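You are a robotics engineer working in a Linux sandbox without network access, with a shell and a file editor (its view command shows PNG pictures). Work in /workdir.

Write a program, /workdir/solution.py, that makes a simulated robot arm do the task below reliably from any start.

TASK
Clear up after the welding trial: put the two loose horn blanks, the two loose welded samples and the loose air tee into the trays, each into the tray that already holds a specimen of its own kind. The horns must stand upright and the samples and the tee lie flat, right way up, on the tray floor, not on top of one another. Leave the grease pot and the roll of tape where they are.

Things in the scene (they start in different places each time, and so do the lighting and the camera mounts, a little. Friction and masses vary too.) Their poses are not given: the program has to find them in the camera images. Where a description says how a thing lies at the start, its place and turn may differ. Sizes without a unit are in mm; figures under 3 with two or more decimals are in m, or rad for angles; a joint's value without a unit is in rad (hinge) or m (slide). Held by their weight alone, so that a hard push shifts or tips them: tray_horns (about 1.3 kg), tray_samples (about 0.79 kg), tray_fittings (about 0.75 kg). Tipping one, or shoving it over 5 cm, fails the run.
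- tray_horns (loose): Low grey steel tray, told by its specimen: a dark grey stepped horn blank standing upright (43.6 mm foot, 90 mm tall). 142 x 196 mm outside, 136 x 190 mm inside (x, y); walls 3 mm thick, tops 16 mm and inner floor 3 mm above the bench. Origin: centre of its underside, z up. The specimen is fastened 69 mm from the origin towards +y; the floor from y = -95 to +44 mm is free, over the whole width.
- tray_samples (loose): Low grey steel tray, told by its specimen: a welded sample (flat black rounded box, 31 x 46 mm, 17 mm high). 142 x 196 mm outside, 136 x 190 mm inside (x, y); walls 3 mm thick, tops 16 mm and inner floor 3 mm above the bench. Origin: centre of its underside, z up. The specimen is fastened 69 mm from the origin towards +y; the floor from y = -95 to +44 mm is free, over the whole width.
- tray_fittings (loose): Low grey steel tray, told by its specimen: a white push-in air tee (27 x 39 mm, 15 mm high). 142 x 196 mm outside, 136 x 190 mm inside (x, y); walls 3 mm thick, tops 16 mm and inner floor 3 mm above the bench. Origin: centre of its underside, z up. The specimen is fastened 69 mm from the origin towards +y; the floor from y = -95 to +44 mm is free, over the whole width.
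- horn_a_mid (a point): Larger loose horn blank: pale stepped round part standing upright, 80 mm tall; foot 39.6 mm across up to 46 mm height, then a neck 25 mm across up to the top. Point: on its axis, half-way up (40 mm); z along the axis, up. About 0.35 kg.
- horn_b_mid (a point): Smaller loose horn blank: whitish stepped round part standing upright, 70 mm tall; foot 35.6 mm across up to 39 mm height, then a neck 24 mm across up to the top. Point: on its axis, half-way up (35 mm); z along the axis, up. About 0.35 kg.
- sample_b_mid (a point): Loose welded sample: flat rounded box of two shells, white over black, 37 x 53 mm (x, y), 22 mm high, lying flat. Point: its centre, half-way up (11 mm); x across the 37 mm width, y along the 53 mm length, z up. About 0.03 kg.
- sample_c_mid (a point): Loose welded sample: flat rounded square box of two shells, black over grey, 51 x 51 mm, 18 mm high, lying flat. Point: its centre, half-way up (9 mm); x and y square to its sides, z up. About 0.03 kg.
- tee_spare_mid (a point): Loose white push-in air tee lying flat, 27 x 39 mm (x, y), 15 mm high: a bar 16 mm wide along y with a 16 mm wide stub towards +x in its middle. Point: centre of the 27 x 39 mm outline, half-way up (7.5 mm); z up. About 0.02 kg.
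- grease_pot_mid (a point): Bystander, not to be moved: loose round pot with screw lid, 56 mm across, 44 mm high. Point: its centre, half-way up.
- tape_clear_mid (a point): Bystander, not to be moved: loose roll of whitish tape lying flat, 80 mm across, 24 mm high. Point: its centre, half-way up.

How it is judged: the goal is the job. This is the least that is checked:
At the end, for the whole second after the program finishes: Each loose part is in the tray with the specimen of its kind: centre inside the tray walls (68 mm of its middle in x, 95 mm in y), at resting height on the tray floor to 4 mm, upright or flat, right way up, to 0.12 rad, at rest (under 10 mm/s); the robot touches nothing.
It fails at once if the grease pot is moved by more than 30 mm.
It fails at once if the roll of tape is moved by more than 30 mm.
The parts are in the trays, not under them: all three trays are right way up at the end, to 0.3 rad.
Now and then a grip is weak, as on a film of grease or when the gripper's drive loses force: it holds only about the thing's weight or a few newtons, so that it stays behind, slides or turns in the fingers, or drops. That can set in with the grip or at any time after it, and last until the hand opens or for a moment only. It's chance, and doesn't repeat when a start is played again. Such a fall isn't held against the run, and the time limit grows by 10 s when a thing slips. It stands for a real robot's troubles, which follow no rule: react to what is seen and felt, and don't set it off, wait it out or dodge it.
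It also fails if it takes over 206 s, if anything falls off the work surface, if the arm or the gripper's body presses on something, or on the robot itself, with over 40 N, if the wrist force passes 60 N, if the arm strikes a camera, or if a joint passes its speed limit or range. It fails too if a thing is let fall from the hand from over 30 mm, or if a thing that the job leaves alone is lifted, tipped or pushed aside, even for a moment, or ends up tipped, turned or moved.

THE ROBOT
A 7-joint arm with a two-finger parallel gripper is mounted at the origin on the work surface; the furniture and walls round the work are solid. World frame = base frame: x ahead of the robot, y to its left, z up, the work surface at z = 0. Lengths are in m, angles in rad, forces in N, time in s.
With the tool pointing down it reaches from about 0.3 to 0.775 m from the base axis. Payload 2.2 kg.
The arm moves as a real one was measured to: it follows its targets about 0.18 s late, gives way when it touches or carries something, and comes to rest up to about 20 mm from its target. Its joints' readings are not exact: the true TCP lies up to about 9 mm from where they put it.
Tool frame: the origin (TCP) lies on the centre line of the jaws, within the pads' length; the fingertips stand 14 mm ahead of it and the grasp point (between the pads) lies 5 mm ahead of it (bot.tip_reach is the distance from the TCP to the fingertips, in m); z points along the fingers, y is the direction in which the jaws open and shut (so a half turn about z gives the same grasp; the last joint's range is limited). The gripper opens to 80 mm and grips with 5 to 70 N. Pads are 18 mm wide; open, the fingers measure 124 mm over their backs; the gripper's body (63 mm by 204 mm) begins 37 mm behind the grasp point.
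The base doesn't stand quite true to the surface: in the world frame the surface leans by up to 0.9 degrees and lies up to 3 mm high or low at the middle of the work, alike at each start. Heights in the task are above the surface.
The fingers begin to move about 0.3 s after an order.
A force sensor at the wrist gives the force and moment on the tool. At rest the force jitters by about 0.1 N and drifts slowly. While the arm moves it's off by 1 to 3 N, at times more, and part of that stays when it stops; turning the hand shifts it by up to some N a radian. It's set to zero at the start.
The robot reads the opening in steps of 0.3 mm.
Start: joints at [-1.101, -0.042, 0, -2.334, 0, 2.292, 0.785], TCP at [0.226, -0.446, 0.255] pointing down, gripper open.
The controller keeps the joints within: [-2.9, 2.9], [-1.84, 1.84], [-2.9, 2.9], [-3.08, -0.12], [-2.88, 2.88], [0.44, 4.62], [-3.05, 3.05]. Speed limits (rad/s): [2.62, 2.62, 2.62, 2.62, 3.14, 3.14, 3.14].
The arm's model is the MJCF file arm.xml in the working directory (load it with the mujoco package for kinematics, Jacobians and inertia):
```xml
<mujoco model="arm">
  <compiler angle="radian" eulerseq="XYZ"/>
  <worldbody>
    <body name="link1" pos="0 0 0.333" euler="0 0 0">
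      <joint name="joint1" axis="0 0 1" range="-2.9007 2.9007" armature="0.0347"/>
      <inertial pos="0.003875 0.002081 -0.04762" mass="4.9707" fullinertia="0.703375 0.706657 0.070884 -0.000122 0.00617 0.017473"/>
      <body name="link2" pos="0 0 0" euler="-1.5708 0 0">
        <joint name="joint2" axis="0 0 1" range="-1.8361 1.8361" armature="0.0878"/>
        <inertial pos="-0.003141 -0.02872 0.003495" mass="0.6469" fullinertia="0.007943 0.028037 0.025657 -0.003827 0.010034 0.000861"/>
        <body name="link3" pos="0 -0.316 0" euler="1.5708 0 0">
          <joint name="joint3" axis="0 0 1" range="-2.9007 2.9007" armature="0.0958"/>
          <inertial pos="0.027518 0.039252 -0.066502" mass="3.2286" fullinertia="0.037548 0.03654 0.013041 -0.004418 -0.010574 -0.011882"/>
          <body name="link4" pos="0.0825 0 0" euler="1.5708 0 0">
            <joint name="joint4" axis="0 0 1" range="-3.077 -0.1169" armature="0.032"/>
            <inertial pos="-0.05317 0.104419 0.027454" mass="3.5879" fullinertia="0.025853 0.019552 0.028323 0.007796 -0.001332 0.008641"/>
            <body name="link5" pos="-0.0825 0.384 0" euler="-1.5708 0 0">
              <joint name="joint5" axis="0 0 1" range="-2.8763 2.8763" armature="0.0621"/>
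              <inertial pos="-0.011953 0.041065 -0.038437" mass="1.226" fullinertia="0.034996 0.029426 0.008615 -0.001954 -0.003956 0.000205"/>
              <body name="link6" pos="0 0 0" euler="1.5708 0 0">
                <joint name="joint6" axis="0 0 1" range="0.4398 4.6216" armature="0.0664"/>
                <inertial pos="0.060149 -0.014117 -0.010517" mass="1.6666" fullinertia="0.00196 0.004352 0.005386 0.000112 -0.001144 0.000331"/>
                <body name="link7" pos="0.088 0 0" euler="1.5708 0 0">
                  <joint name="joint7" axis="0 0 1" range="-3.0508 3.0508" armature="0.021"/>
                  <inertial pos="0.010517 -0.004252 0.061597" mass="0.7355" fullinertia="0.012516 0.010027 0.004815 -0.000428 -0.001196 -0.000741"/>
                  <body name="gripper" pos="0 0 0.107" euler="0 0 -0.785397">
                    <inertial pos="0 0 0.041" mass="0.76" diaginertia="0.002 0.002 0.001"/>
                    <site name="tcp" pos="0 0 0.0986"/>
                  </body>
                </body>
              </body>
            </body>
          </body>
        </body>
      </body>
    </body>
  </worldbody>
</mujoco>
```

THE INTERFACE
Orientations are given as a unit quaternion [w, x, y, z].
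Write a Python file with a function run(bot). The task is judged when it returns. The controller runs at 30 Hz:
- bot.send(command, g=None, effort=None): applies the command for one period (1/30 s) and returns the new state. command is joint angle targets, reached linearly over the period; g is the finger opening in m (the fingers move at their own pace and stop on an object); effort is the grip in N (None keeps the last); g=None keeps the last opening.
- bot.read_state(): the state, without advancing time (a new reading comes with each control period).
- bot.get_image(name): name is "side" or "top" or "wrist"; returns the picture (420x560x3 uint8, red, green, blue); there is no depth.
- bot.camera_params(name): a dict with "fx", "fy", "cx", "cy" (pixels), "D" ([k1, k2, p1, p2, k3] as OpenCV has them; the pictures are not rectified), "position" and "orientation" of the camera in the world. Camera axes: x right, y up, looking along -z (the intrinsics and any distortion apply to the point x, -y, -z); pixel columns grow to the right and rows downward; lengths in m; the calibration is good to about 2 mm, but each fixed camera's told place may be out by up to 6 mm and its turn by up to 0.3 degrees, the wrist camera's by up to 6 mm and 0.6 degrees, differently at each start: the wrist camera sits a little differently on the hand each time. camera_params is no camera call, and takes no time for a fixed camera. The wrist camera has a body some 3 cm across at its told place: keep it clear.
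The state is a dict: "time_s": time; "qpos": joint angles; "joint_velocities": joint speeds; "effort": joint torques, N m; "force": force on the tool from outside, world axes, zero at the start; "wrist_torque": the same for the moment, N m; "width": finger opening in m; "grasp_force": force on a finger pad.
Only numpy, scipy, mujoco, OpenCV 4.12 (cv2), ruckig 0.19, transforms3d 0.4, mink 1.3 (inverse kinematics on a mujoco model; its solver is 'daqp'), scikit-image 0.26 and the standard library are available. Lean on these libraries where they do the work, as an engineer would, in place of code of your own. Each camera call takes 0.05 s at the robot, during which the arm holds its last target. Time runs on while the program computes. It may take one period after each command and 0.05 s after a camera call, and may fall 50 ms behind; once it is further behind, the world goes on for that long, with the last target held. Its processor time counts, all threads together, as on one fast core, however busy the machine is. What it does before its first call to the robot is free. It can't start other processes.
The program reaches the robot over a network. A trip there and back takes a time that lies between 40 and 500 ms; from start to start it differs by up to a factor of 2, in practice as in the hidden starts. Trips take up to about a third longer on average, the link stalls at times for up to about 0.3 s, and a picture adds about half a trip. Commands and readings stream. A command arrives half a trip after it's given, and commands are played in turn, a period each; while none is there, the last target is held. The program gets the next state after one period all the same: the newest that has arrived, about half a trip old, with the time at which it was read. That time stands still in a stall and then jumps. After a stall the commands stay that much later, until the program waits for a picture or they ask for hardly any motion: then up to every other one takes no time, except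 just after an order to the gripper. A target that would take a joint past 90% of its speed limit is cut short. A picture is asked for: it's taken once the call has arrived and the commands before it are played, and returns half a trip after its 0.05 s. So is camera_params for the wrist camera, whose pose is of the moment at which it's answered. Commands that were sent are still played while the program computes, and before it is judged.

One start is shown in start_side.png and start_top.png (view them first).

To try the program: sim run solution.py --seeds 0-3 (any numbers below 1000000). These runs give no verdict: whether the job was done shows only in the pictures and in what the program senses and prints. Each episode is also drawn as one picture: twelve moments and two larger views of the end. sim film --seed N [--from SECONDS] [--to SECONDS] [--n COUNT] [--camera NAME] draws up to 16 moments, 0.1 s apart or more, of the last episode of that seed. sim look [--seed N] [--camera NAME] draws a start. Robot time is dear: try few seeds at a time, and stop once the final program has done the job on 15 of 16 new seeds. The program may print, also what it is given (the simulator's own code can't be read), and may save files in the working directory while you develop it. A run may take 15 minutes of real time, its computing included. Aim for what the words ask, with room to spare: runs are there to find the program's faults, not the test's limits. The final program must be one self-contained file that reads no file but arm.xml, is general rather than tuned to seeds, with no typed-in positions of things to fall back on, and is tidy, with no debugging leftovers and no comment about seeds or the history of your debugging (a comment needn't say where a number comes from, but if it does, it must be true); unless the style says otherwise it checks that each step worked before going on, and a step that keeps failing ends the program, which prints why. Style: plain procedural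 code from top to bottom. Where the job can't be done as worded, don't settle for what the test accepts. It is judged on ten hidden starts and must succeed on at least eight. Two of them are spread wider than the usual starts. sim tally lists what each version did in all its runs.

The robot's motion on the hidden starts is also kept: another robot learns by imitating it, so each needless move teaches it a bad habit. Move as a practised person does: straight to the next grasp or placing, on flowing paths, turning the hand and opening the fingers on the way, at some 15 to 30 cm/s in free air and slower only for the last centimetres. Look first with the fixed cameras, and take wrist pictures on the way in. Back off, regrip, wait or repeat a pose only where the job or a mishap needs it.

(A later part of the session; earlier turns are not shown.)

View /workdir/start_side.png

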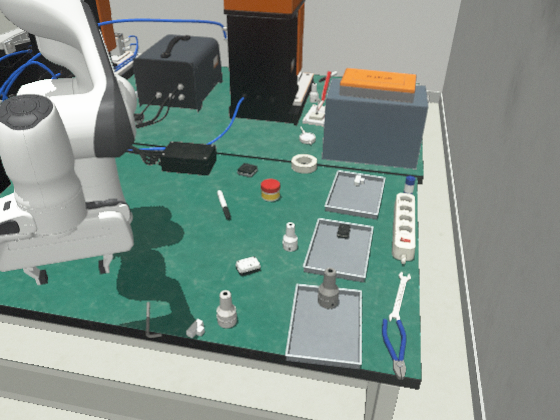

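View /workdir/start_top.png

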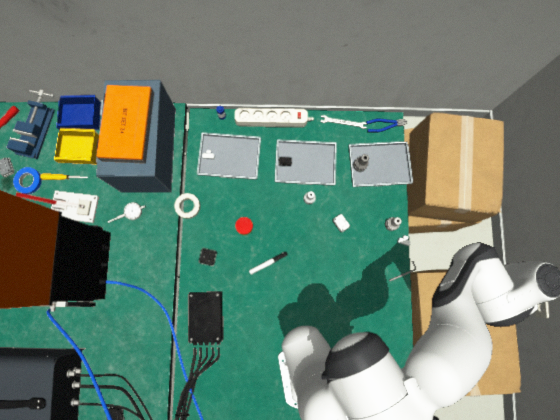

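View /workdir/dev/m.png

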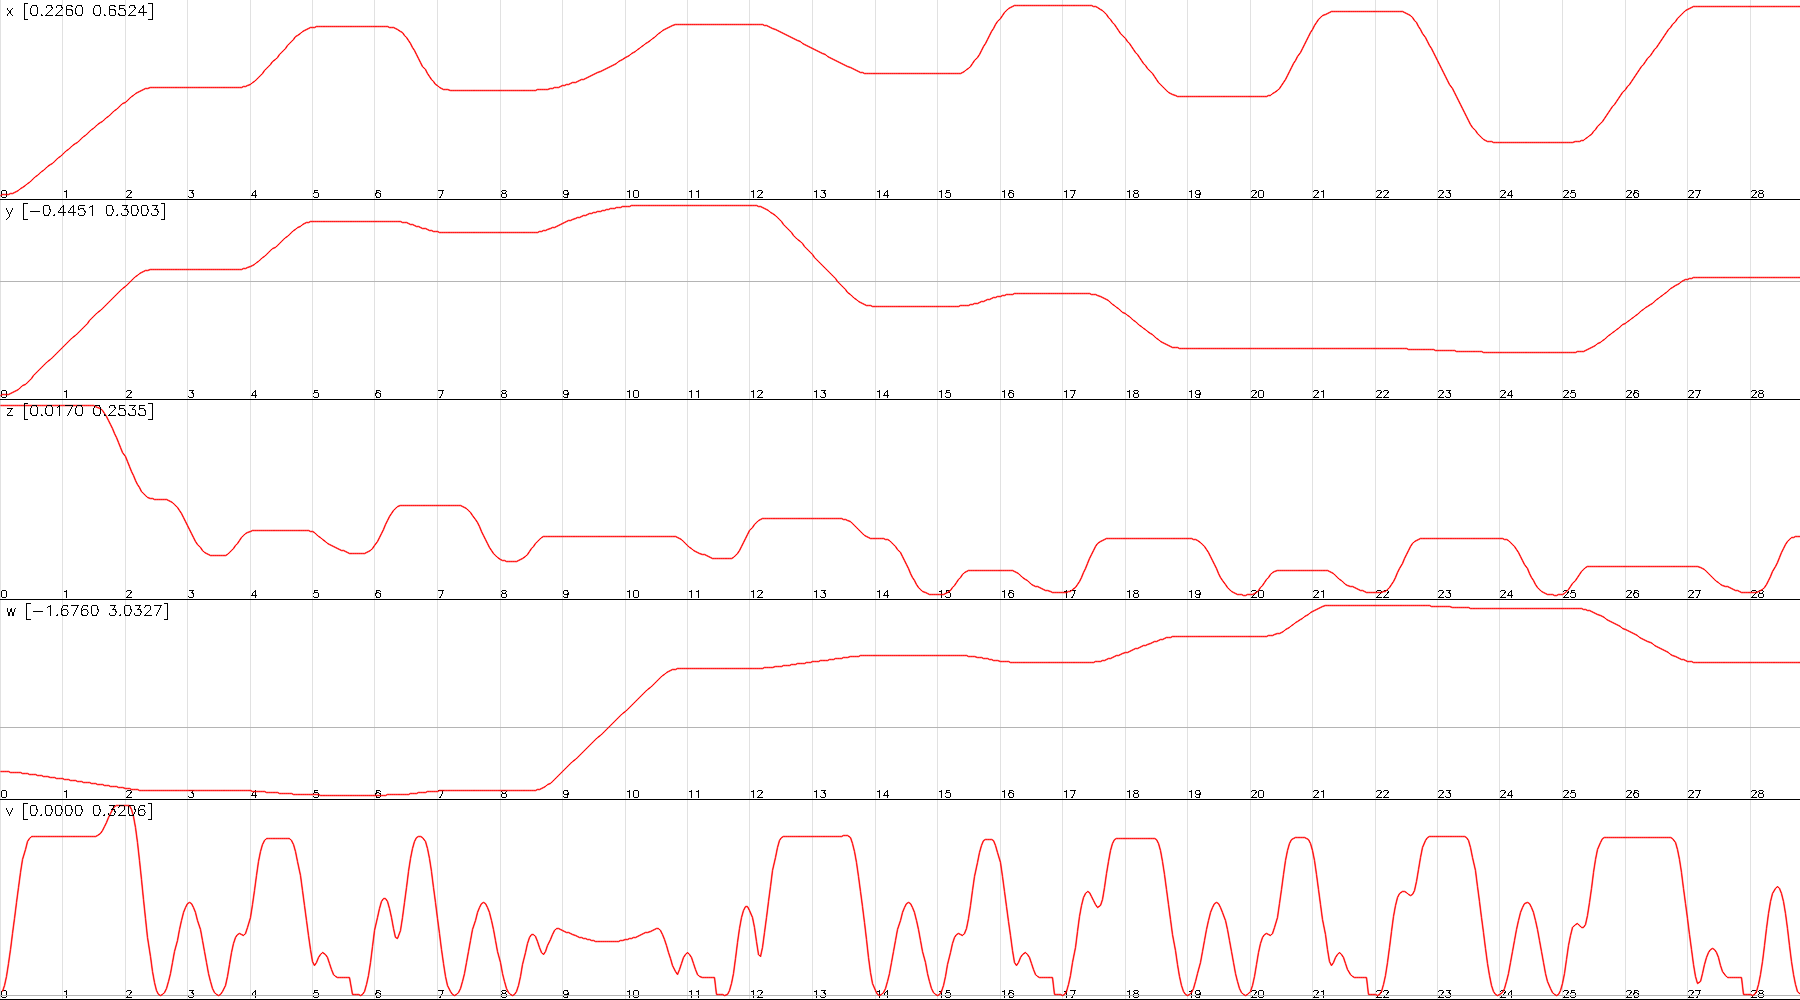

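```bash
cd /workdir; python - <<'E'
s=open('solution.py').read()
def rep(a,b):
    global s
    assert s.count(a)==1,a; s=s.replace(a,b)
rep('''    up = start[2] + profile(height - start[2], 0.22, 0.9)
    down = height - profile(height - goal[2], 0.18, 0.6, end_speed)
''','''    covered = np.linalg.norm((level - start) * [1, 1, 0, 0.1, 0.1], axis=1)
    left = np.linalg.norm((level - goal) * [1, 1, 0, 0.1, 0.1], axis=1)
    leaving = np.minimum(leaving, start[2] + FUNNEL * covered)
    arriving = np.minimum(arriving, goal[2] + FUNNEL * left)
    glide = (height - goal[2]) / (0.7 * len(level) * PERIOD) if arriving.max() <= goal[2] + MM else np.inf
    up = start[2] + profile(height - start[2], 0.22, 0.9)
    down = height - profile(height - goal[2], np.clip(glide, 0.04, 0.18), 0.6, end_speed)
''')
rep("ROOM = 15 * MM\nREACH","ROOM = 15 * MM\nFUNNEL = 5\nREACH")
rep("YAW_RANGE = (-2.1, 3.65)","YAW_RANGE = (-2.15, 3.7)")
rep('''np.arange(-40, 41, 8) * MM for y in np.arange(-70, 25, 4) * MM])
    poses = np.vstack([np.c_[to_world(tray, spots), np.full((len(spots), 2), [tray[3] + k * np.pi / 2, 0])] for k in range(4)])''',
'''np.arange(-36, 37, 12) * MM for y in np.arange(-70, 25, 4) * MM])
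    yaws = tray[3] + np.arange(0, 2 * np.pi, np.pi / 2 if part.kind.period else np.pi / 4)
    poses = np.vstack([np.c_[to_world(tray, spots), np.full((len(spots), 2), [yaw, 0])] for yaw in yaws])''')
rep("np.tile(spots[:, :2], (4, 1))","np.tile(spots[:, :2], (len(yaws), 1))")
rep('''    turning = np.abs(poses[:, 3] - arm.pose[3]) + np.abs((poses[:, 3] - squarely + np.pi / 2) % np.pi - np.pi / 2)
''','''    turning = np.abs(poses[:, 3] - arm.pose[3])
''')
rep("    squarely = scene.trays[part.kind.tray][3] + np.pi / 2\n","")
open('solution.py','w').write(s)
E
OMP_NUM_THREADS=1 python dev/fake.py 0 | tail -1; python dev/wrap.py; sim run dev/logged.py --seeds 0
```

```text
T 25.40000000000042 cpu 0.7637310999999999 vmax 0.2746959591025022 qd [0.67 1.31 0.2  1.46 0.23 0.95 1.58]
seed 0: ran (38.18 s, 0.42 s of it while the program computed)
  peaks (forces smoothed over 0.04 s; joint_speed as a share of its limit): {'wrist_N': 33.67, 'joint_speed': 0.48}
  printed:
      grip horn_a [ 0.467  0.048  0.066 -1.178  0.   ] room 63.3
      measured [0.471  0.0463 0.0035 0.    ] [ 3.9 -1.4  3.5  0. ] 1.01 0.98
      grasped err [ 1.3  1.  -2.6] w 0.023328 49.8480731998643 [0.3 0.2 0.8] 5.4333
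      place [ 0.607  0.236  0.072 -0.891  0.   ] [-0.    -0.058] room 17.2
      placed True False [ 0.6  1.3 -2.4] w 0.02304 [-1.6 -0.5  4.3] 7.8667
    MISHAP horn_a
      grip horn_b [ 0.465  0.191  0.062 -0.785  0.   ] room 36.4
      measured [0.4659 0.1929 0.0047 0.    ] [0.5 1.9 1.2 0. ] 1.16 0.98
      grasped err [ 1.7  1.  -3.3] w 0.021024 49.888119574927714 [ 0.1  0.5 -1.7] 12.375
      place [ 0.614  0.297  0.066 -1.676  0.   ] [-0.     0.002] room 15.1
      placed True True [ 1.1 -0.3 -2.1] w 0.021024 [-1.2 -1.1  2.9] 14.4417
      grip sample_c [ 0.502 -0.097  0.021 -1.359  0.   ] room 23.6
      measured [ 0.5016 -0.0965  0.0008  0.212 ] [-0.4  0.3 -3.3  0. ] 1.29 1.0
      grasped err [ 2.9 -1.   2.1] w 0.050976 25.138117520565835 [0.3 0.4 1.8] 19.2917
      place [ 0.656 -0.048  0.023 -1.53   0.   ] [-0.    -0.054] room 12.6
      placed True True [-0.6  0.8  0.5] w 0.050976 [-3.9  0.2  8.7] 21.0417
      grip tee [ 0.451 -0.262  0.02  -0.883  0.   ] room 27.0
      measured [ 0.4489 -0.2642  0.0069  0.6745] [ -2.   -2.4   3.9 -13.5] 1.45 1.0
      grasped err [ 0.2 -1.9 -2.3] w 0.027072000000000002 25.04615306854248 [-0.2  0.1  0. ] 25.6667
      place [ 0.641 -0.265  0.024 -1.68   0.   ] [ 0.    -0.026] room 24.6
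      placed True True [0.4 1.  1.1] w 0.027072000000000002 [-2.1  0.8  7.7] 27.6167
      grip sample_b [ 0.348 -0.278  0.021 -1.767  0.   ] room 1000.0
      measured [ 0.3464 -0.279   0.0015  1.3678] [-1.9 -1.3 -2.5 -7.2] 1.46 1.0
      blocked [ 0.34602937 -0.27905366  0.02068428] [ 0.34644417 -0.27901375  0.01848125 -1.77379265  0.        ]
      grasped err [-0.1 -0.3  3.3] w 0.052992000000000004 24.909960329532623 [ 0.7 -0.4 -0.2] 32.275
      place [ 0.653  0.011  0.023 -1.53   0.   ] [-0.     0.006] room 11.8
      placed True True [-0.4  0.3  1. ] w 0.052992000000000004 [-5.5 -1.3 15.1] 35.2
    /workdir/data/run_000_2377832.pkl
seed 0 drawn, picture: /workdir/pics/film_11_0.png
1 run
```

View /workdir/pics/film_11_0.png

```bash
cd /workdir; cat > dev/show.py <<'E'
import sys,glob,pickle; sys.path[:0]=['.','dev']
from solution import *; from plot import plot
np.set_printoptions(precision=3,suppress=True,linewidth=200)
def load(k): return pickle.load(open(glob.glob(f'data/run_{int(k):03d}_*')[0],'rb'))
if __name__=='__main__':
    L=load(sys.argv[1]); S=L['steps']
    if len(sys.argv)>2: S=[s for s in S if float(sys.argv[2])<s[2]['time_s']<float(sys.argv[3])]
    t=np.array([s[2]['time_s'] for s in S]); P=np.array([s[0] for s in S]); X=np.array([tcp_frame(s[2]['qpos'])[0] for s in S])
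    # distance from the path: nearest recent wanted point
    E=np.array([ (lambda d:d[np.linalg.norm(d,axis=1).argmin()])(X[i]-P[max(0,i-25):i+1,:3]) for i in range(len(S))])
    g=lambda k:np.array([s[2][k] for s in S])
    plot([('z want/real',[(t,P[:,2]),(t,X[:,2])]),('path err xyz',[(t,E[:,i]*1e3) for i in range(3)]),('F',[(t,g('force')[:,i]) for i in range(3)]),('w',[(t,g('width')),(t,np.array([s[3] for s in S]))]),('gf',[(t,g('grasp_force'))]),('T',[(t,g('wrist_torque')[:,i]) for i in range(3)]),('qd',[(t,np.linalg.norm(g('joint_velocities')[:,:6],axis=1))])])
    for s in L['shots']: print(s[4]['time_s'],s[4]['joint_velocities'])
E
python dev/show.py 0
```

View /workdir/dev/m.png

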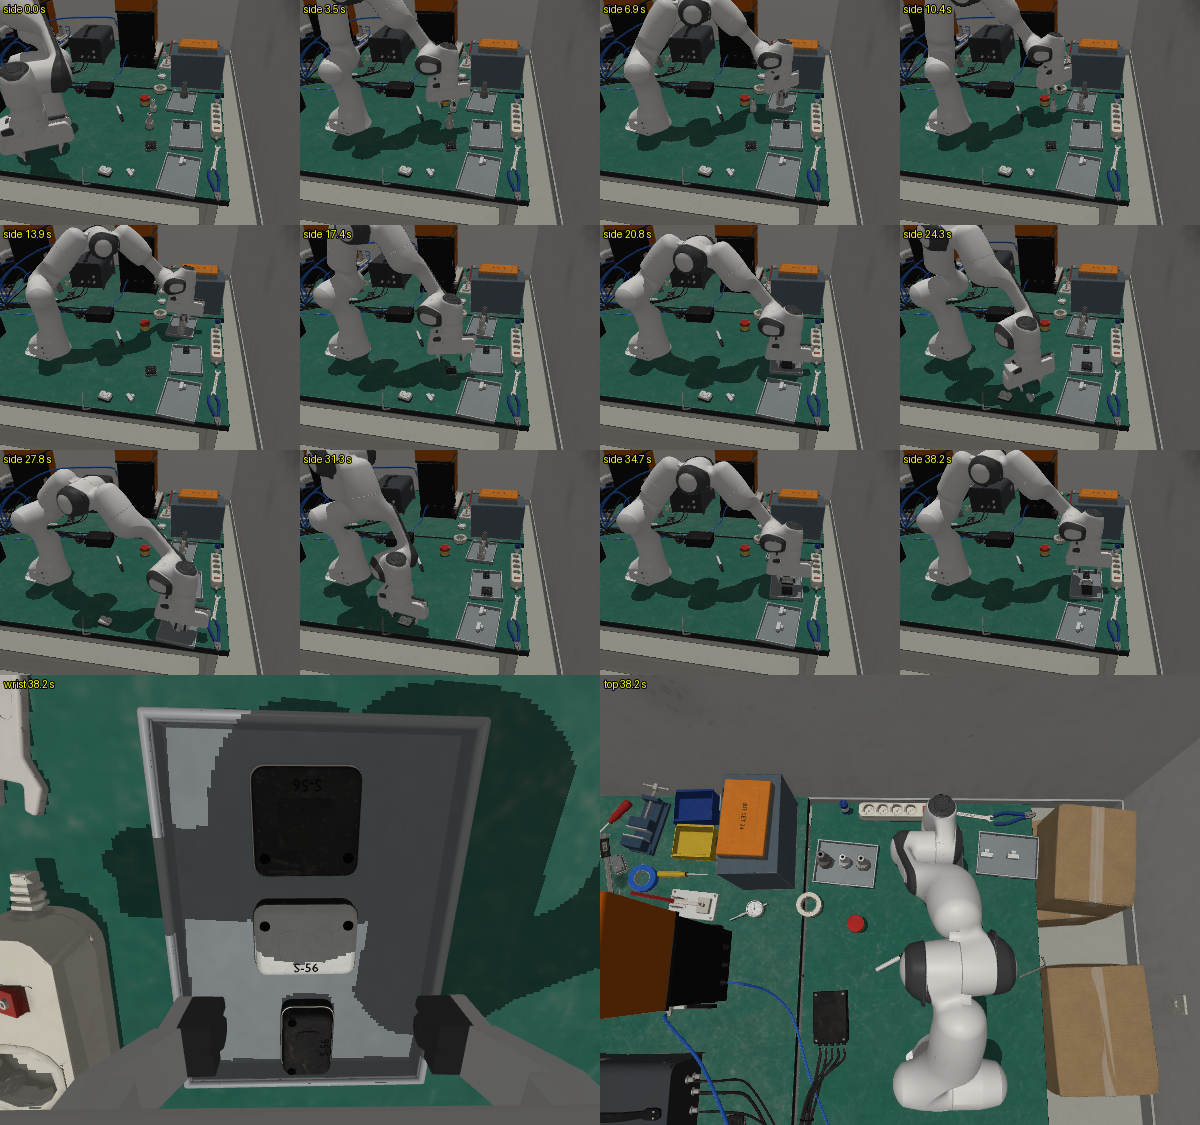

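```text
3.7833 [ 0.002  0.     0.002  0.001 -0.001 -0.     0.   ]
9.0917 [-0.    -0.003  0.     0.001  0.001 -0.003 -0.   ]
10.675 [-0.001 -0.004 -0.     0.001  0.001 -0.001 -0.   ]
17.5833 [-0.002  0.003 -0.002  0.     0.002  0.004  0.001]
23.8083 [-0.     0.     0.002 -0.001 -0.001  0.001 -0.   ]
30.575 [-0.    -0.    -0.001 -0.     0.001 -0.    -0.   ]
```

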